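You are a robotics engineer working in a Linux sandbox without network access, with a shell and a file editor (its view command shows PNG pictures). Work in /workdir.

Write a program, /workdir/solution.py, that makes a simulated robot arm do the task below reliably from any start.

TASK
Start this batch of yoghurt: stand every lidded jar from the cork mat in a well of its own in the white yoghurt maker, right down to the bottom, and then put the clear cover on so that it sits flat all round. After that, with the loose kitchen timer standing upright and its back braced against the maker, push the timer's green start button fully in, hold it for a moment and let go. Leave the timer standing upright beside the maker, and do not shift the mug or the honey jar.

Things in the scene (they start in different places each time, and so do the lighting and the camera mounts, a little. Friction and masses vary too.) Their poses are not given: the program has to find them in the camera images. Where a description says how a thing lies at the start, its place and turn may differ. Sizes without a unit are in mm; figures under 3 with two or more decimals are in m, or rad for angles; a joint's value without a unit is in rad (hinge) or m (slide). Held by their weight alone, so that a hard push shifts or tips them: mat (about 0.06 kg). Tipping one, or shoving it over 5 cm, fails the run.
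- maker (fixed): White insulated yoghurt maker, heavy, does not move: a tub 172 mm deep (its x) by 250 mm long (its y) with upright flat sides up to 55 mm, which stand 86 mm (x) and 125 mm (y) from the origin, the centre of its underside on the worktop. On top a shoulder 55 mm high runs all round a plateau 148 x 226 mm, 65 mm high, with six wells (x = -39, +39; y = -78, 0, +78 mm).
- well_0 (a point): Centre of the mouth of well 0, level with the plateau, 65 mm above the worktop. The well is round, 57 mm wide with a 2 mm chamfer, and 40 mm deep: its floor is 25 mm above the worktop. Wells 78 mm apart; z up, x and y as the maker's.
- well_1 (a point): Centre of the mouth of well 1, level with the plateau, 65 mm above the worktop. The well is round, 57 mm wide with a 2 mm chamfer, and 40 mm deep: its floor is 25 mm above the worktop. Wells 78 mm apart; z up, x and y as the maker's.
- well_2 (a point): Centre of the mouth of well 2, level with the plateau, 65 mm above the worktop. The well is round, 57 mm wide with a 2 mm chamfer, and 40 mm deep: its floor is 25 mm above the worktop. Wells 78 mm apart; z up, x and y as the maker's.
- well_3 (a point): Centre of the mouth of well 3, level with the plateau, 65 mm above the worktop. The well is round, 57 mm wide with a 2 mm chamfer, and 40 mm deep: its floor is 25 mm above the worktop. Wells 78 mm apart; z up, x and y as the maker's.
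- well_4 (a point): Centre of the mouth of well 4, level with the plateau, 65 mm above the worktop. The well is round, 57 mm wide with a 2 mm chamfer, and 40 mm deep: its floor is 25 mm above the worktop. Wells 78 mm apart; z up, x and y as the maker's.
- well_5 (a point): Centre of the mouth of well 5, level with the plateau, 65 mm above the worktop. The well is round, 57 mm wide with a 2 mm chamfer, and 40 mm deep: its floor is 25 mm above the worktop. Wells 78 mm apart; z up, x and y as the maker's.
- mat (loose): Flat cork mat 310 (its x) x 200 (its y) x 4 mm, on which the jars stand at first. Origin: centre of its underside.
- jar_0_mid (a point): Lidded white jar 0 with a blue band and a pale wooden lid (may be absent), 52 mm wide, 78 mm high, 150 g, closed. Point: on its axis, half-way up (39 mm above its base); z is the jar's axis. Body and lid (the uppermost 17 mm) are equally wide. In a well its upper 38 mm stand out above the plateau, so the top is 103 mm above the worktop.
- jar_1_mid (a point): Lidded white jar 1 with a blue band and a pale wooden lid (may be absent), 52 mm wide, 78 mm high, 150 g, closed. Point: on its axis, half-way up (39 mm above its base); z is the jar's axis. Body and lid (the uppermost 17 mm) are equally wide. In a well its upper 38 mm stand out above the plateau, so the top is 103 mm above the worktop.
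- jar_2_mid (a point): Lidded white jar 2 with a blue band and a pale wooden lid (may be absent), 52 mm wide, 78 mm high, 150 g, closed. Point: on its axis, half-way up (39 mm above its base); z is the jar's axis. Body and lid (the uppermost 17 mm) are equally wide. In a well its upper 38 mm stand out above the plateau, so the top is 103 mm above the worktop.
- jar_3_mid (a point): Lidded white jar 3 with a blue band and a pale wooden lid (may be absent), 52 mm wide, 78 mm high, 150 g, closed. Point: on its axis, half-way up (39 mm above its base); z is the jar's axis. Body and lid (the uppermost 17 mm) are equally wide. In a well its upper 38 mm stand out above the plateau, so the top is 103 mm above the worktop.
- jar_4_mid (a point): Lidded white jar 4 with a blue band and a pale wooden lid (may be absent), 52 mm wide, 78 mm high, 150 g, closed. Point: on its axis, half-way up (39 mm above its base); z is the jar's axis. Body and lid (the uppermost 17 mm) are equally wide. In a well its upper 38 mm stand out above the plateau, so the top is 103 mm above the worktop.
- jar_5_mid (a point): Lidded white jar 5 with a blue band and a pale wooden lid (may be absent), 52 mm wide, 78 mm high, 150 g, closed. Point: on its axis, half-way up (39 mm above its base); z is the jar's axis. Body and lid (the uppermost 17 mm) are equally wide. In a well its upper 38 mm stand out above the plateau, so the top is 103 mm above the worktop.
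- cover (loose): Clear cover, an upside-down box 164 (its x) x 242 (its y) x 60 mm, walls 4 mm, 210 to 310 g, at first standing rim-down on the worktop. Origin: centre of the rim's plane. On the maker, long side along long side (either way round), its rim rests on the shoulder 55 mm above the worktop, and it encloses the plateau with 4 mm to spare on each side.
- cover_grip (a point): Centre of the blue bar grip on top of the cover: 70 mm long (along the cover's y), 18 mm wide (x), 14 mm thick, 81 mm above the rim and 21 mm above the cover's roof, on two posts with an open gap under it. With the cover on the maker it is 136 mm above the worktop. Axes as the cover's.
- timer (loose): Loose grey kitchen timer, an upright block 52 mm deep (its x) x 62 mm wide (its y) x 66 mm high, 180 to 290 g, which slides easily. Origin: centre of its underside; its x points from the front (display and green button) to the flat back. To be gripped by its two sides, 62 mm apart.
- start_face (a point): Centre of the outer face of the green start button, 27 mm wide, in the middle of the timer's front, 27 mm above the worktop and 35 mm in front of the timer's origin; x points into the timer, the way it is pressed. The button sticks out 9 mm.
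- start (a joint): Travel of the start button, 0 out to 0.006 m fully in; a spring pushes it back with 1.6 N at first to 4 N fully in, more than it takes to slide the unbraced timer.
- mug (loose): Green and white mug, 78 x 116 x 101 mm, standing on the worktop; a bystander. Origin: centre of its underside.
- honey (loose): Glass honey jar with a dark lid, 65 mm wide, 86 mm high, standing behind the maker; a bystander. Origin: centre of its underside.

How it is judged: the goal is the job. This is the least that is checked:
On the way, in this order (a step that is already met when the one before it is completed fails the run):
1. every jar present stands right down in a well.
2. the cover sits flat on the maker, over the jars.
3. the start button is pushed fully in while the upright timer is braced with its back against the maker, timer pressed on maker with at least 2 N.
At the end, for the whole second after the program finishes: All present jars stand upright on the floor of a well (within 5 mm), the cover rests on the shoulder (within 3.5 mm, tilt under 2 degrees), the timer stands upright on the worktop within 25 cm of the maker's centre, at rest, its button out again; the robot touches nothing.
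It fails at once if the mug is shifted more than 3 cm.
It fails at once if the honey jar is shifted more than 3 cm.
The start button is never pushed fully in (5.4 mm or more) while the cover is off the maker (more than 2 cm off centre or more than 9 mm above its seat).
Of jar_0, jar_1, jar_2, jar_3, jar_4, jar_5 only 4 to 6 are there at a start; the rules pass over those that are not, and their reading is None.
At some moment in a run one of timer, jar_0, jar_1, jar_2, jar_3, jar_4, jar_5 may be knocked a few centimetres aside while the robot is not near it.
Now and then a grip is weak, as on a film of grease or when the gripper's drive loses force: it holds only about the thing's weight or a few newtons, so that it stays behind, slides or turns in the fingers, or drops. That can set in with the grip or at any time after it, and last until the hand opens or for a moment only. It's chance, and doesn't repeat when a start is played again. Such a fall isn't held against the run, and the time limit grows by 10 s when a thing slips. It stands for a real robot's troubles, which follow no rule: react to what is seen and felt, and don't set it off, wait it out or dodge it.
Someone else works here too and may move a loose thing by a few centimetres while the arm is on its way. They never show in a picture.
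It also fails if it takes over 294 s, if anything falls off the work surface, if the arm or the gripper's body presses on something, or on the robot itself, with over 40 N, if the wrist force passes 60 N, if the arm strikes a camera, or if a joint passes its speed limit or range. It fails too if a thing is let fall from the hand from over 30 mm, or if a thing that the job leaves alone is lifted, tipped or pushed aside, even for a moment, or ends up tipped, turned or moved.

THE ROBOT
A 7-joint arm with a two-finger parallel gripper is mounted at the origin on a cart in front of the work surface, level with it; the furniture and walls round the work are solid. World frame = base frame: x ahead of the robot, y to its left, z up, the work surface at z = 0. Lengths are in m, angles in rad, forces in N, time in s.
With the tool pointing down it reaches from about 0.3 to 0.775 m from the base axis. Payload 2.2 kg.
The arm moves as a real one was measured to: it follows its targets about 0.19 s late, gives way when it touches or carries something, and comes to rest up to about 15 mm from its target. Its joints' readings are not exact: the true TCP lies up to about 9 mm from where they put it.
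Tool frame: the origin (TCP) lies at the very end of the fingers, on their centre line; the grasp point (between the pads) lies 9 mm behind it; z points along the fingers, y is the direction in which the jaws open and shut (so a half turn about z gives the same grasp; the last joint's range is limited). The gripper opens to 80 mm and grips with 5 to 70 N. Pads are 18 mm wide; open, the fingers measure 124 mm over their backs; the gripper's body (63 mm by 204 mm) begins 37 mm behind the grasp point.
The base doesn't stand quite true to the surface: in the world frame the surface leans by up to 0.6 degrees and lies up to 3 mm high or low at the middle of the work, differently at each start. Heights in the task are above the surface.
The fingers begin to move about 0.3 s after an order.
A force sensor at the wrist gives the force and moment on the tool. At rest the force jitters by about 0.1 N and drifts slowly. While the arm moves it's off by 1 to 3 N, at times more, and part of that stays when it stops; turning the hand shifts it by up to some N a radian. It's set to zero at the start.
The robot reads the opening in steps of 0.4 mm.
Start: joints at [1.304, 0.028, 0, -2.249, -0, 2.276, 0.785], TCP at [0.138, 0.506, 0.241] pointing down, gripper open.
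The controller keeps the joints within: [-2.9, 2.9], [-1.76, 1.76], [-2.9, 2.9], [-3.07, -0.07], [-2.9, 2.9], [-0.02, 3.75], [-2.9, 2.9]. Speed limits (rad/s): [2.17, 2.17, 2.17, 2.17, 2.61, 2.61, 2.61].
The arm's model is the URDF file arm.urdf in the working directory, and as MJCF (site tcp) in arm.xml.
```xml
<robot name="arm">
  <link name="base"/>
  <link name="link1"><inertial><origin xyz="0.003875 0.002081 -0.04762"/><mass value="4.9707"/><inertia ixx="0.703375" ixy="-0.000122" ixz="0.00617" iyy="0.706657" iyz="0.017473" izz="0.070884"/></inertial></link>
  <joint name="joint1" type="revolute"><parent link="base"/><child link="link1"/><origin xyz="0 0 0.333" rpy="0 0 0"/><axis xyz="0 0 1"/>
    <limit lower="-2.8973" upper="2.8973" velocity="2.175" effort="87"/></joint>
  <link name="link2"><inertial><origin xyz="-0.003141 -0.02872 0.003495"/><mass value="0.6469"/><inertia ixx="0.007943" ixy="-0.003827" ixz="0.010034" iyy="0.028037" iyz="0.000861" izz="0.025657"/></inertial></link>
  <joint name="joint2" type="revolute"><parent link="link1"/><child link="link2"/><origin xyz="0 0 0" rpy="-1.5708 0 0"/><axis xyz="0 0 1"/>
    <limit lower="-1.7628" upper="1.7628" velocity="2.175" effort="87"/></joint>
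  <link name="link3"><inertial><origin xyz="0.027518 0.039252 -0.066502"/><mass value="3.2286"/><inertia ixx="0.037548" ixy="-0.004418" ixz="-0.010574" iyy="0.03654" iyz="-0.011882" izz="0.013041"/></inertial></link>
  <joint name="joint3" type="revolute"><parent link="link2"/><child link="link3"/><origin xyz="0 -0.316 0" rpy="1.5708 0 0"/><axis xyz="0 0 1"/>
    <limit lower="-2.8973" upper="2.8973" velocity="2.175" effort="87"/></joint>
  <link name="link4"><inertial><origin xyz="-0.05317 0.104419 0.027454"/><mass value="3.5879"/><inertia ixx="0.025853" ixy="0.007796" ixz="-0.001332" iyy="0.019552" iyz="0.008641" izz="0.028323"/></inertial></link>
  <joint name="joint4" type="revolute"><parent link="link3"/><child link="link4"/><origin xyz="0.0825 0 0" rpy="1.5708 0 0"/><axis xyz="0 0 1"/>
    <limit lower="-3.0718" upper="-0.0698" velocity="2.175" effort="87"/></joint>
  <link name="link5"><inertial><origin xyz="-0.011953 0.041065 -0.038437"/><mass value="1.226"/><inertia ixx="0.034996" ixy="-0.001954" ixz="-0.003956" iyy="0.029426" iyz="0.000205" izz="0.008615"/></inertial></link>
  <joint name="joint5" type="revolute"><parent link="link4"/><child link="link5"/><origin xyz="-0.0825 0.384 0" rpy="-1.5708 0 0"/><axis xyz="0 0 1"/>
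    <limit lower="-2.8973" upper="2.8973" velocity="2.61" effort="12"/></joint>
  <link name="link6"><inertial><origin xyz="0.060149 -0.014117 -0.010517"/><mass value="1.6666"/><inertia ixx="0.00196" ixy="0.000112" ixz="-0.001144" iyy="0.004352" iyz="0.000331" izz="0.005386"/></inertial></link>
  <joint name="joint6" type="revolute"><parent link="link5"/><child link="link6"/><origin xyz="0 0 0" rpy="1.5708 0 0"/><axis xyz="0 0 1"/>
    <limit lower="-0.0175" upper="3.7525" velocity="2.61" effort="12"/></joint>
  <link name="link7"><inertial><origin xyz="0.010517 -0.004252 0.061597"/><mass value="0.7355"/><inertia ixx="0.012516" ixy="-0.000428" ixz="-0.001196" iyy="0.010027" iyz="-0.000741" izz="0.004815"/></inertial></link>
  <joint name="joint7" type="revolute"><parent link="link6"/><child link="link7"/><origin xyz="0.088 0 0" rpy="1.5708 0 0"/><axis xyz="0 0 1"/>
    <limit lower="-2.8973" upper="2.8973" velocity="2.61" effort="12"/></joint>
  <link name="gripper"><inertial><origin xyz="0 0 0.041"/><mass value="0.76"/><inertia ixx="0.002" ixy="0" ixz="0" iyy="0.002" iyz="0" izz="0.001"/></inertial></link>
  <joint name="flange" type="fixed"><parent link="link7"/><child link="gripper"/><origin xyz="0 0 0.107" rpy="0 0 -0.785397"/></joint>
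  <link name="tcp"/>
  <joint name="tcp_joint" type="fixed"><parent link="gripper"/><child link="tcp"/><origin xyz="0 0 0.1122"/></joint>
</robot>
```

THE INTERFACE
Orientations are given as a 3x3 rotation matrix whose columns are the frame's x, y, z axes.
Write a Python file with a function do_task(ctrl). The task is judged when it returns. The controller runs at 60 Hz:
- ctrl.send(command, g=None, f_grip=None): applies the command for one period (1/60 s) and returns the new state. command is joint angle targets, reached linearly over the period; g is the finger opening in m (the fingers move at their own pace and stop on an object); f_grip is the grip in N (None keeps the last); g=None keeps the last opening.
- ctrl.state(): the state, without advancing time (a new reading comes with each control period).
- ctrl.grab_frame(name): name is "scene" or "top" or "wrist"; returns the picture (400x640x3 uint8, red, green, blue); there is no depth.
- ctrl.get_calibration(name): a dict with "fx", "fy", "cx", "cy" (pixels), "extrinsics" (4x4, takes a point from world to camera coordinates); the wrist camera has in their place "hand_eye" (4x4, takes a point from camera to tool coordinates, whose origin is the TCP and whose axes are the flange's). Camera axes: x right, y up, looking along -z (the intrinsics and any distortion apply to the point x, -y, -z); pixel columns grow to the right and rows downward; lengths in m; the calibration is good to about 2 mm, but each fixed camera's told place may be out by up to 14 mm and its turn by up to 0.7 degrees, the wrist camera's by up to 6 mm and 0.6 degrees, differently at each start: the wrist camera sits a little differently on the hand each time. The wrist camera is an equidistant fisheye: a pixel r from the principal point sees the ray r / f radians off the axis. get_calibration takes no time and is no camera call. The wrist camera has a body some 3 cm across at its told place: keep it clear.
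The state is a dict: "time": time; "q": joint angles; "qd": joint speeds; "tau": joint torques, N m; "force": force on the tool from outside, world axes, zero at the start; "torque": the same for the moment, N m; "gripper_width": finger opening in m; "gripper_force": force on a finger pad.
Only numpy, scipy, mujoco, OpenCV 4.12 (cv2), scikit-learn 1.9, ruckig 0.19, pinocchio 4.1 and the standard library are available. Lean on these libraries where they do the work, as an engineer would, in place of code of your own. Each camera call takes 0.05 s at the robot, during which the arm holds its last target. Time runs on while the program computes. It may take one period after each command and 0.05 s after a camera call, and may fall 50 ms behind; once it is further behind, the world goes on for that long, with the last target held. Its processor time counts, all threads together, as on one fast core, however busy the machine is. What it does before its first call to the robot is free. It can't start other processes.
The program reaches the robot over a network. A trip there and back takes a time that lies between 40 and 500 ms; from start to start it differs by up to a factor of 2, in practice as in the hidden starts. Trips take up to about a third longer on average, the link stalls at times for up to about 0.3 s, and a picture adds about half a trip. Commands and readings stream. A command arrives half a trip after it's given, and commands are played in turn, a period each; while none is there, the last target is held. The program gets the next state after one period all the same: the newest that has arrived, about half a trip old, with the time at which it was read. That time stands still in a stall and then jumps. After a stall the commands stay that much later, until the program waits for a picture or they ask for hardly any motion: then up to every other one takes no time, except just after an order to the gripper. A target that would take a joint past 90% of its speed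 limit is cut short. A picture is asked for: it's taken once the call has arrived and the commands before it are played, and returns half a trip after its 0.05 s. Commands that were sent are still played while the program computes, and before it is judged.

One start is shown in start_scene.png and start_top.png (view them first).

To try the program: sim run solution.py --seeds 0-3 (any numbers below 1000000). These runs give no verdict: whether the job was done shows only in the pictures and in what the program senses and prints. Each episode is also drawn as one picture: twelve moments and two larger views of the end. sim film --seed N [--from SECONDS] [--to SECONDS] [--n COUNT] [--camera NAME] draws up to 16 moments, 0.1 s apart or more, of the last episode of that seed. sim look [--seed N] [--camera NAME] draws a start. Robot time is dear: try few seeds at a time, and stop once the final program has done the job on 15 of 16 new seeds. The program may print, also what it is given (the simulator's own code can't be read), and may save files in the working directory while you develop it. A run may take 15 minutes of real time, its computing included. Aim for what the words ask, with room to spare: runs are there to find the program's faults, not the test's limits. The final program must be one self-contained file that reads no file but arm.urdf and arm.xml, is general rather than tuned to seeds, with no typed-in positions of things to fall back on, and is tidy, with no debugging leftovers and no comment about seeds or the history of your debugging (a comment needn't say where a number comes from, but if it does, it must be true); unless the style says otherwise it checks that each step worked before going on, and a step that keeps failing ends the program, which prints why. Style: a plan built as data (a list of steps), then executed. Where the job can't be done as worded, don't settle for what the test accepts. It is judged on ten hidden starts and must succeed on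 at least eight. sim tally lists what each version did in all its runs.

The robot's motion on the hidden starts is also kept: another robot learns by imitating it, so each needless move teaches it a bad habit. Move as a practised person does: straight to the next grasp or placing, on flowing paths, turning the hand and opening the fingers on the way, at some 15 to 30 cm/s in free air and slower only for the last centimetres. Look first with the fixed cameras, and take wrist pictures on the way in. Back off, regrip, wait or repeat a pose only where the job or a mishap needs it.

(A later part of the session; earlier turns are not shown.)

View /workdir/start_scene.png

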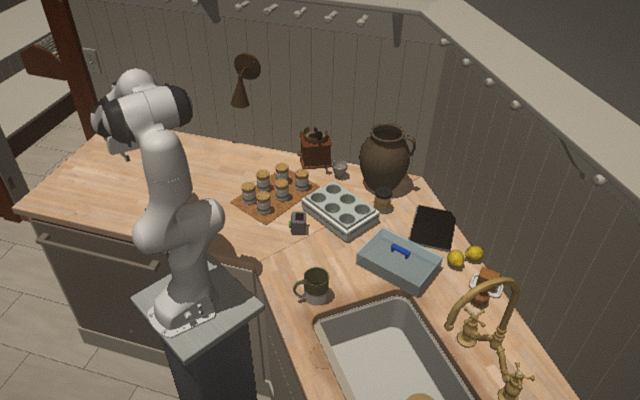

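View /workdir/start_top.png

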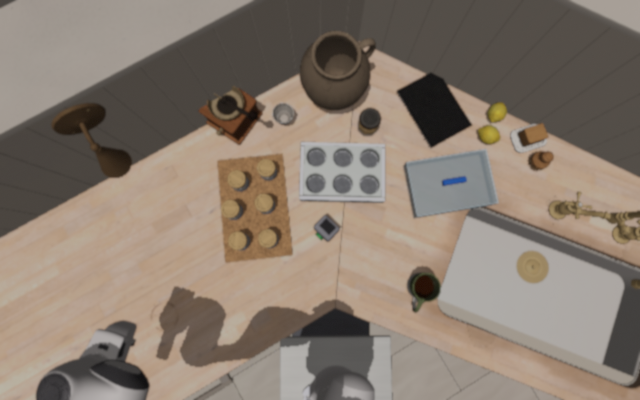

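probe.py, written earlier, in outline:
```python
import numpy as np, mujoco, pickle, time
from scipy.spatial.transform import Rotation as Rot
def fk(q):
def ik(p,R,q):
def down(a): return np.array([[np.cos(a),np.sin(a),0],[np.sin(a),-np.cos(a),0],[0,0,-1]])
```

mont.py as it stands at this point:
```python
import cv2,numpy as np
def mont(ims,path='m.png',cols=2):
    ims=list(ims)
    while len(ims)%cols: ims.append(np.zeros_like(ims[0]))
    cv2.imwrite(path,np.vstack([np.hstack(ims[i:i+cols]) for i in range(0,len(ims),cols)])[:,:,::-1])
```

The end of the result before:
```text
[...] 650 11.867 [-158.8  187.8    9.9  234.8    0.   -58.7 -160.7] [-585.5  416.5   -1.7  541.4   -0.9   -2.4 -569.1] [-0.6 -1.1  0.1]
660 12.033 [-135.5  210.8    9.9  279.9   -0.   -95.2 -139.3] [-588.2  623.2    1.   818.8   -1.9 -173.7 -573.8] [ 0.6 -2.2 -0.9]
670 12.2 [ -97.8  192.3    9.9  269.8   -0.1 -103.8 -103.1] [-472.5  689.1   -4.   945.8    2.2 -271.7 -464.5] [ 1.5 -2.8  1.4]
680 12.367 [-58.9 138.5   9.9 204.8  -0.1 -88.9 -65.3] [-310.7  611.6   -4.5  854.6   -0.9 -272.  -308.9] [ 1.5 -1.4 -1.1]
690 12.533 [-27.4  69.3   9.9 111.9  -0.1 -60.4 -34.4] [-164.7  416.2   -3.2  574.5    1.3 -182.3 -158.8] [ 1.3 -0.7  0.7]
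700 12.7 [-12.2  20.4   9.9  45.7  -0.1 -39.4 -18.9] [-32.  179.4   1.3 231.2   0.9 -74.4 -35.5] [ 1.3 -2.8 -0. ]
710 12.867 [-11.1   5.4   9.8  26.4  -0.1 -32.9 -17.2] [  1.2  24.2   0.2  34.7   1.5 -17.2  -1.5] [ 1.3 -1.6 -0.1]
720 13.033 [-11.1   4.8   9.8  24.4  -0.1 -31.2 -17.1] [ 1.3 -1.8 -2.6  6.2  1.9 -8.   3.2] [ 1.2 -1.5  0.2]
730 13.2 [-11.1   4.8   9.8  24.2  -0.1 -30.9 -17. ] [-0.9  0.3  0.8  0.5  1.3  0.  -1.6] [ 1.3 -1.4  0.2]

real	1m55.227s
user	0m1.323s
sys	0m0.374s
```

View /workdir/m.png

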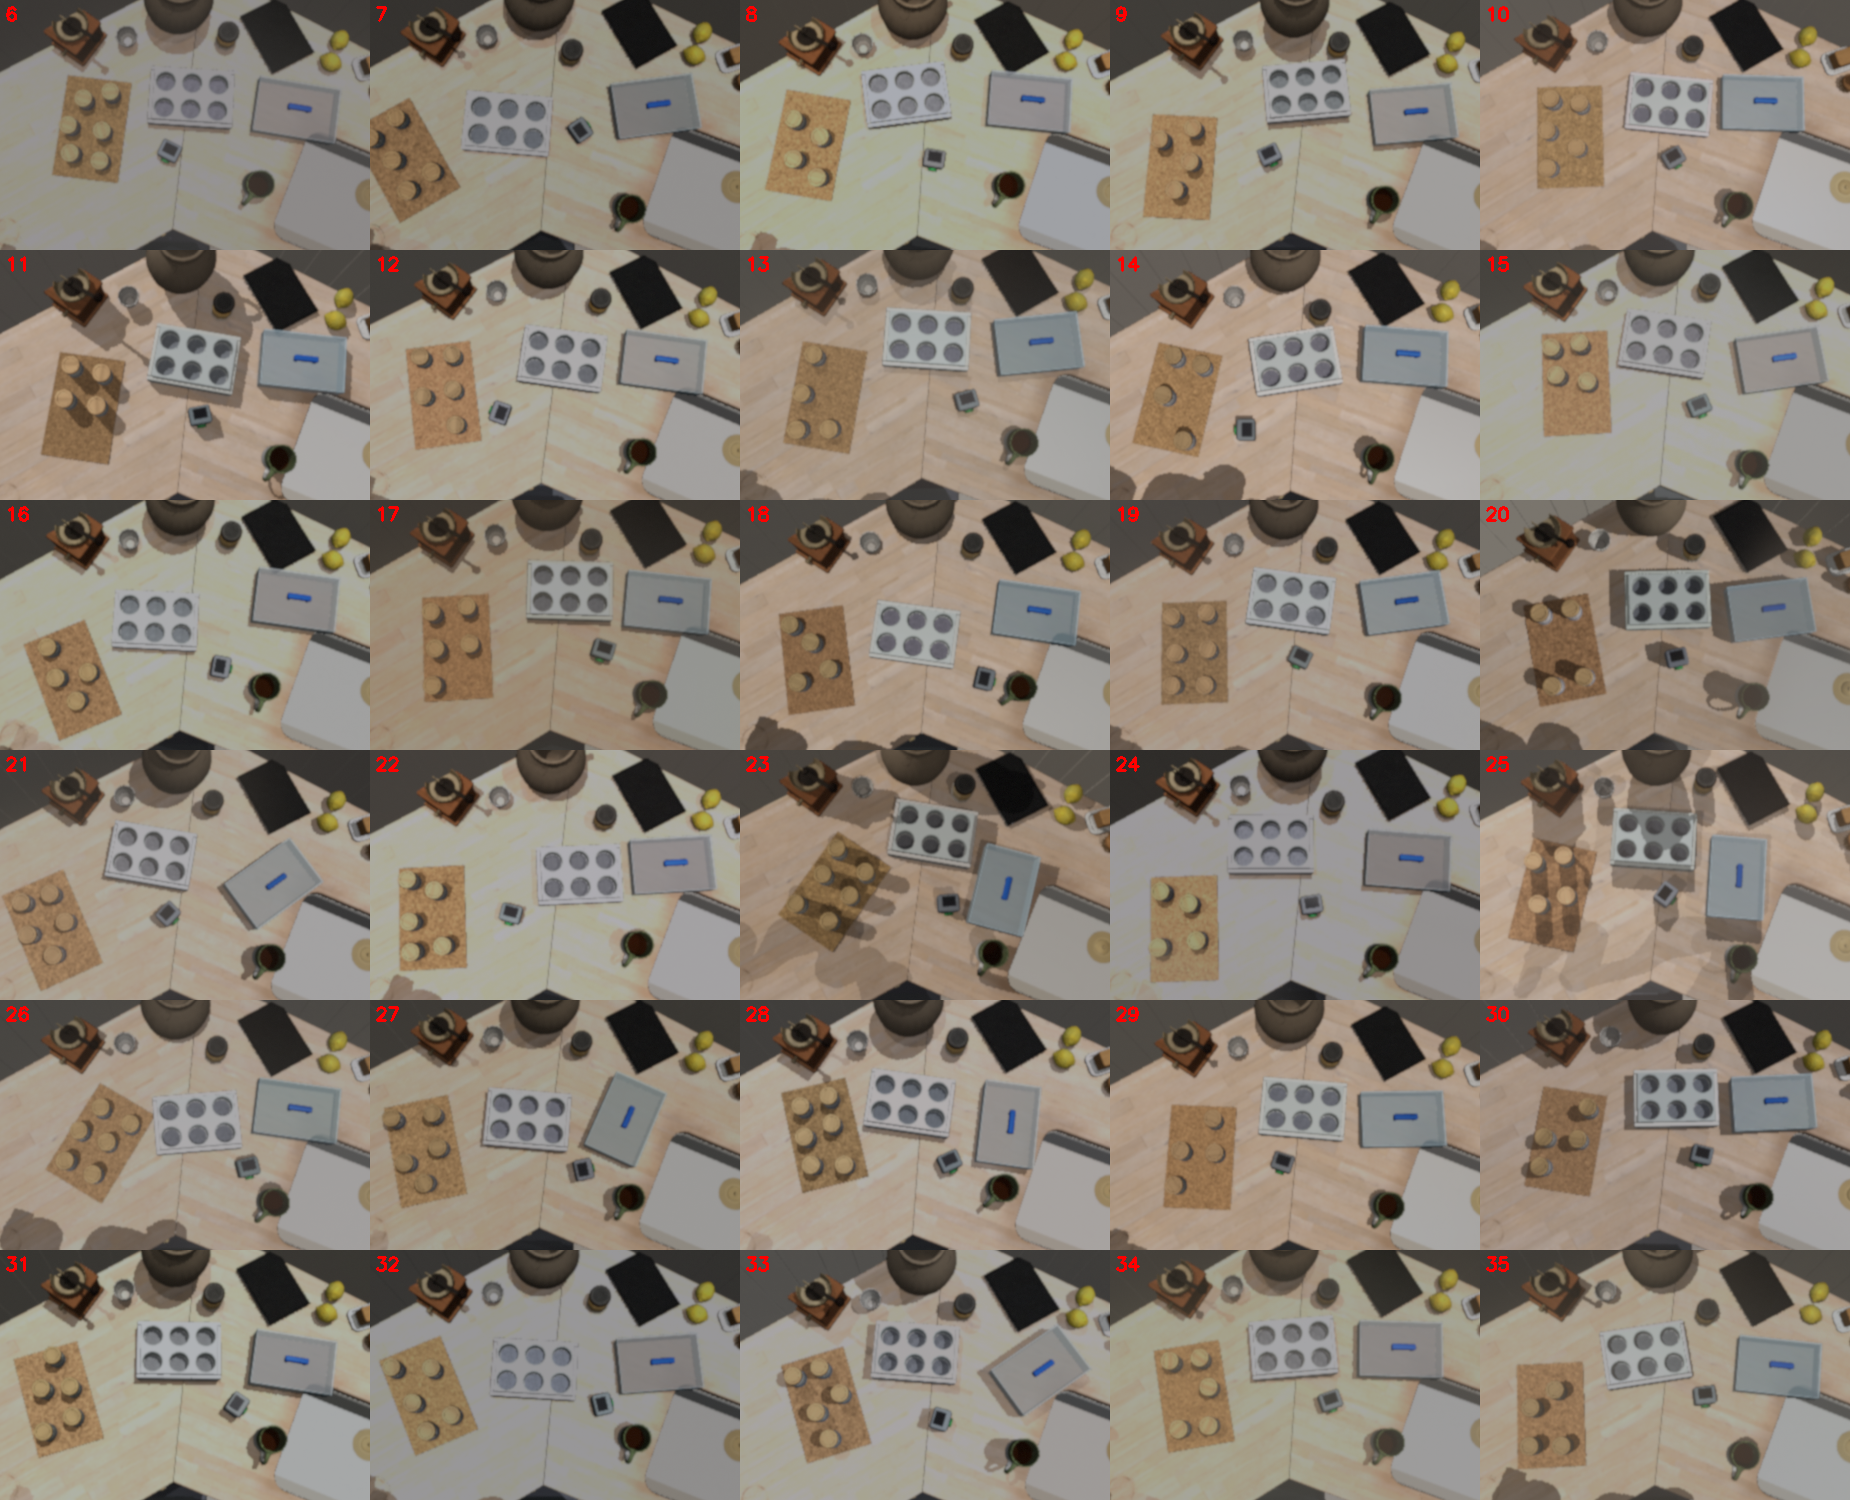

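```bash
cd /workdir; cat > ident.py <<'E'
import pickle,sys,numpy as np,mujoco
from probe import m,d
np.set_printoptions(precision=2,suppress=True,linewidth=200)
o=pickle.load(open(sys.argv[1],'rb'));L=o['log']
C=np.array([l[0] for l in L]);Q=np.array([l[1]['q'] for l in L]);V=np.array([l[1]['qd'] for l in L]);T=np.array([l[1]['tau'] for l in L]);t=np.array([l[1]['time'] for l in L])
print(np.unique(np.round(np.diff(t),4),return_counts=True))
from scipy.signal import savgol_filter as sg
Acc=sg(V,11,2,deriv=1,delta=1/60,axis=0)
Js=[];G=[];MA=[]
for q,v,a in zip(Q,V,Acc):
    d.qpos[:]=q;d.qvel[:]=v;mujoco.mj_forward(m,d);J=np.zeros((6,7));mujoco.mj_jac(m,d,J[:3],J[3:],d.xpos[-1],m.nbody-1);Js.append(J);G.append(d.qfrc_bias.copy());M=np.zeros(7);mujoco.mj_mulM(m,d,M,a);MA.append(M)
G=np.array(G);MA=np.array(MA)
for i in range(0,len(L),25):print(i,T[i]-G[i],MA[i],V[i])
for lag in range(0,9):
    A=[];b=[]
    for i in range(10,len(L)):
        if t[i]-t[i-10]>.19: continue
        e=C[i-lag]-Q[i];J=Js[i];v=V[i]
        for j in range(7):
            if abs(v[j])<.02: continue
            r=np.zeros(7*4+4);r[j]=e[j];r[7+j]=-v[j];r[14+j]=-np.sign(v[j]);r[21+j]=1
            r[28]=(J[:3].T@J[:3]@e)[j];r[29]=(J[3:].T@J[3:]@e)[j];r[30]=-(J[:3].T@J[:3]@v)[j];r[31]=-(J[3:].T@J[3:]@v)[j]
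            A.append(r);b.append(MA[i][j])
    A=np.array(A);b=np.array(b);x=np.linalg.lstsq(A,b,rcond=None)[0];print(lag,np.std(A@x-b),np.std(b),x)
E
python ident.py data/p0.pk; python -c "
import pickle,cv2;from mont import *
o=pickle.load(open('data/p0.pk','rb'));F=[f[1] for f in o['fr'][2:]]
z=lambda im,x,y:cv2.resize(np.clip(im[y:y+130,x:x+160]*1.6,0,255).astype('uint8'),None,fx=4,fy=4,interpolation=cv2.INTER_CUBIC)
mont([z(F[0],110,270),z(F[0],410,270),z(F[2],190,110),z(F[2],20,60),z(F[3],270,0),z(F[5],350,0),z(F[3],360,160),z(F[6],20,130)],cols=3)"
```

View /workdir/m.png

```text
(array([0.  , 0.02, 0.02, 0.08, 0.14, 0.15]), array([  4, 243, 486,   1,   1,   4]))
0 [-0.08 -0.59 -0.08  0.3  -0.02  0.06  0.06] [-0.04 -0.14 -0.05  0.16  0.    0.03  0.  ] [ 0. -0.  0. -0. -0. -0.  0.]
25 [-1.91 -1.64 -1.55 -0.05  0.09  0.34  0.37] [-1.45  0.16 -1.18 -0.23  0.02 -0.04  0.04] [-0.08 -0.    0.   -0.04 -0.    0.    0.06]
50 [-2.08 -2.8  -1.67  0.22 -0.01  0.8   0.27] [-1.68 -0.28 -1.36 -0.01  0.03  0.    0.02] [-0.61 -0.21 -0.02 -0.31  0.    0.08  0.24]
75 [ 0.41 -1.87  0.25  0.55 -0.08  0.8   0.21] [ 0.84  0.39  0.69  0.44 -0.01  0.05 -0.01] [-0.76 -0.03 -0.   -0.08  0.    0.06  0.24]
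100 [ 1.01 -0.34  1.3   1.48 -0.01  0.68  0.28] [ 1.86  0.08  1.48  0.   -0.05 -0.   -0.03] [-0.25  0.03  0.    0.    0.    0.03  0.12]
125 [-0.21 -0.64  0.56  1.5   0.1   0.74  0.35] [ 0.02 -0.02  0.02 -0.05 -0.   -0.01 -0.01] [ 0.   -0.   -0.    0.    0.   -0.    0.01]
150 [-0.18 -0.65  0.55  1.52  0.02  0.86  0.32] [ 0.03 -0.03  0.02  0.03  0.    0.   -0.  ] [ 0.  0.  0. -0. -0.  0.  0.]
175 [-0.7   0.71  0.23  0.53  0.1   0.77  0.41] [-0.06  1.29 -0.05 -0.49 -0.   -0.03  0.05] [ 0.    0.09  0.   -0.    0.    0.11  0.21]
200 [-0.69 -1.16  0.13  1.83  0.05  0.86  0.33] [ 0.11 -0.55  0.09  0.35 -0.    0.02 -0.03] [-0.04  0.34 -0.    0.01  0.    0.3   0.43]
225 [-0.78 -1.15  0.21  1.45  0.1   0.79  0.43] [ 0.03 -0.5   0.03  0.1  -0.    0.02 -0.01] [ 0.    0.01  0.    0.02  0.   -0.    0.03]
250 [-0.81 -0.94  0.19  1.39  0.05  0.69  0.4 ] [-0.   -0.01 -0.    0.02 -0.    0.    0.  ] [-0. -0.  0. -0. -0. -0. -0.]
275 [-1.66 -1.26 -0.43  1.21  0.05  0.64  0.05] [-0.87 -0.03 -0.68  0.04  0.04  0.    0.01] [-0.04  0.   -0.    0.   -0.    0.    0.  ]
300 [-2.64 -3.05 -1.71  0.16 -0.02 -0.48 -0.33] [-1.97 -0.57 -1.54  0.27  0.08  0.03 -0.04] [-0.62 -0.08  0.   -0.01  0.    0.   -0.6 ]
325 [ 0.5  -1.76  0.66  1.63 -0.31 -0.64 -0.31] [ 1.45  0.19  1.14  0.29 -0.04  0.03  0.03] [-0.68 -0.   -0.    0.21  0.   -0.19 -0.67]
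350 [ 0.77  0.05  1.31  0.86 -0.22 -0.74 -0.25] [ 1.86  0.45  1.47 -0.65 -0.06 -0.06  0.03] [-0.13  0.07  0.    0.12  0.   -0.05 -0.14]
375 [-0.26 -0.55  0.6   1.56 -0.17 -0.59 -0.32] [ 0.02 -0.06  0.02  0.02 -0.    0.   -0.  ] [ 0.  0.  0.  0. -0. -0.  0.]
400 [-0.17 -0.63  0.64  1.54 -0.15 -0.64 -0.26] [ 0.02 -0.06  0.01  0.04  0.    0.01 -0.  ] [-0.  0.  0. -0.  0.  0.  0.]
425 [-0.3  -0.6   0.64  1.6  -0.1  -0.66 -0.4 ] [ 0.02 -0.01  0.02  0.   -0.01  0.01 -0.14] [-0.    0.    0.   -0.    0.    0.   -0.97]
450 [-0.43 -0.58  0.55  1.47 -0.01 -0.71 -0.21] [-0.01  0.   -0.    0.01  0.01  0.    0.14] [-0.   -0.   -0.   -0.    0.    0.   -0.98]
475 [-0.25 -0.58  0.72  1.45 -0.19 -0.67 -0.31] [ 0.    0.01  0.   -0.02  0.   -0.    0.02] [ 0.   -0.01 -0.    0.   -0.    0.   -0.03]
500 [-0.17 -0.64  0.67  1.43 -0.2  -0.75 -0.33] [ 0.01  0.03  0.01 -0.01 -0.   -0.   -0.  ] [ 0.  0. -0. -0. -0. -0. -0.]
525 [-1.51 -2.34 -0.38 -0.48  0.21 -0.35  0.42] [-0.38 -0.06 -0.3  -0.81 -0.   -0.12  0.1 ] [-0.02 -0.01  0.   -0.08 -0.    0.01  0.24]
550 [-0.93 -2.99 -0.2   0.58 -0.03  0.85  0.23] [ 0.01 -0.71  0.01  0.44  0.    0.06 -0.05] [-0.18 -0.63 -0.   -0.86  0.    0.2   1.16]
575 [-0.79 -0.98  0.15  0.7   0.03  0.77  0.29] [ 0.12  1.03  0.07  0.78  0.01  0.07 -0.05] [-0.   -0.14  0.   -0.11 -0.    0.02  0.13]
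600 [-0.82 -1.5   0.17  0.16  0.16  0.73  0.35] [ 0.02 -0.04  0.02  0.03 -0.    0.01 -0.  ] [ 0.    0.    0.   -0.    0.   -0.    0.01]
625 [-1.73 -1.2  -0.38  1.09 -0.    0.77 -0.02] [-0.81 -0.05 -0.58  0.14  0.04  0.02  0.  ] [-0.06 -0.    0.   -0.   -0.    0.02 -0.  ]
650 [-1.56  0.83 -0.43  2.3  -0.21 -0.47 -0.31] [-0.56  1.16 -0.43  1.    0.05  0.08 -0.02] [-0.59  0.42 -0.    0.54 -0.   -0.   -0.57]
675 [ 0.32 -0.65  0.72  1.14 -0.19 -0.74 -0.3 ] [ 1.51 -0.44  1.2  -0.23 -0.05 -0.02  0.03] [-0.39  0.66  0.    0.93  0.   -0.29 -0.39]
700 [-0.11 -1.59  0.75  0.97 -0.12 -0.81 -0.33] [ 1.19 -1.2   0.93 -0.58 -0.04 -0.04  0.02] [-0.03  0.18  0.    0.23  0.   -0.07 -0.04]
725 [-0.55 -0.74  0.4   1.53 -0.27 -0.68 -0.3 ] [-0.01  0.03 -0.   -0.04 -0.   -0.   -0.  ] [ 0.  0. -0.  0.  0. -0. -0.]
0 0.18107775299072731 0.7739225644266172 [  8.13  11.66  -2.55  -2.05  -0.     9.45   1.34   1.49   3.03   9.37  -0.09  -0.     1.95   0.49   0.34   0.49   0.12   0.26  -0.     0.17   0.02   0.34   0.54   0.12  -0.26   0.    -0.04  -0.05
 162.46  -0.16  34.08  -0.22]
1 0.17659180762079105 0.7739225644266172 [  8.87  12.22  -3.37  -2.53   0.    11.23   1.43   1.52   3.14   8.97  -0.09  -0.     2.17   0.49   0.34   0.51   0.11   0.27   0.     0.21   0.02   0.34   0.61   0.11  -0.29   0.    -0.04  -0.05
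 183.38  -0.12  36.2   -0.2 ]
2 0.1756659042140757 0.7739225644266172 [  9.81  12.84  -4.27  -3.09  -0.    13.5    1.54   1.56   3.25   8.49  -0.09  -0.     2.44   0.49   0.35   0.54   0.09   0.28   0.     0.26   0.02   0.35   0.68   0.09  -0.32   0.    -0.03  -0.05
 207.84  -0.07  38.39  -0.17]
3 0.1801643501910882 0.7739225644266172 [ 11.05  13.54  -4.96  -3.76  -0.    16.45   1.67   1.61   3.38   7.92  -0.08  -0.     2.76   0.49   0.36   0.57   0.06   0.29   0.     0.32   0.02   0.36   0.76   0.06  -0.36   0.    -0.02  -0.05
 236.24  -0.02  40.53  -0.15]
4 0.19227389645396578 0.7739225644266172 [ 12.76  14.37  -4.86  -4.53  -0.    20.24   1.81   1.7    3.53   7.27  -0.05   0.     3.14   0.49   0.38   0.6    0.03   0.3   -0.     0.4    0.02   0.38   0.85   0.03  -0.39   0.    -0.01  -0.05
 268.67   0.02  42.45  -0.14]
5 0.21410913917072824 0.7739225644266172 [ 15.18  15.45  -2.98  -5.42  -0.    25.09   1.93   1.85   3.73   6.57   0.     0.     3.58   0.49   0.4    0.64  -0.01   0.31  -0.     0.5    0.02   0.4    0.95  -0.01  -0.43   0.     0.01  -0.05
 304.62   0.05  43.83  -0.13]
6 0.24722677877312177 0.7739225644266172 [ 18.58  16.96   2.    -6.47  -0.    31.08   1.98   2.06   3.99   5.88   0.08   0.     4.03   0.47   0.43   0.69  -0.07   0.32  -0.     0.63   0.02   0.43   1.05  -0.07  -0.47  -0.     0.03  -0.05
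 342.59   0.05  44.26  -0.13]
7 0.2921864426250822 0.7739225644266172 [ 23.07  19.2   11.5   -7.78  -0.    38.07   1.81   2.33   4.36   5.26   0.16   0.     4.42   0.42   0.46   0.74  -0.13   0.32  -0.     0.78   0.02   0.46   1.16  -0.13  -0.5   -0.     0.06  -0.05
 379.79   0.03  43.22  -0.14]
8 0.34804149182667843 0.7739225644266172 [ 28.09  22.53  25.95  -9.67  -0.    45.44   1.26   2.56   4.86   4.81   0.19  -0.     4.65   0.33   0.5    0.8   -0.21   0.31  -0.     0.93   0.01   0.5    1.27  -0.21  -0.52   0.     0.1   -0.05
 412.67  -0.01  40.38  -0.16]
```

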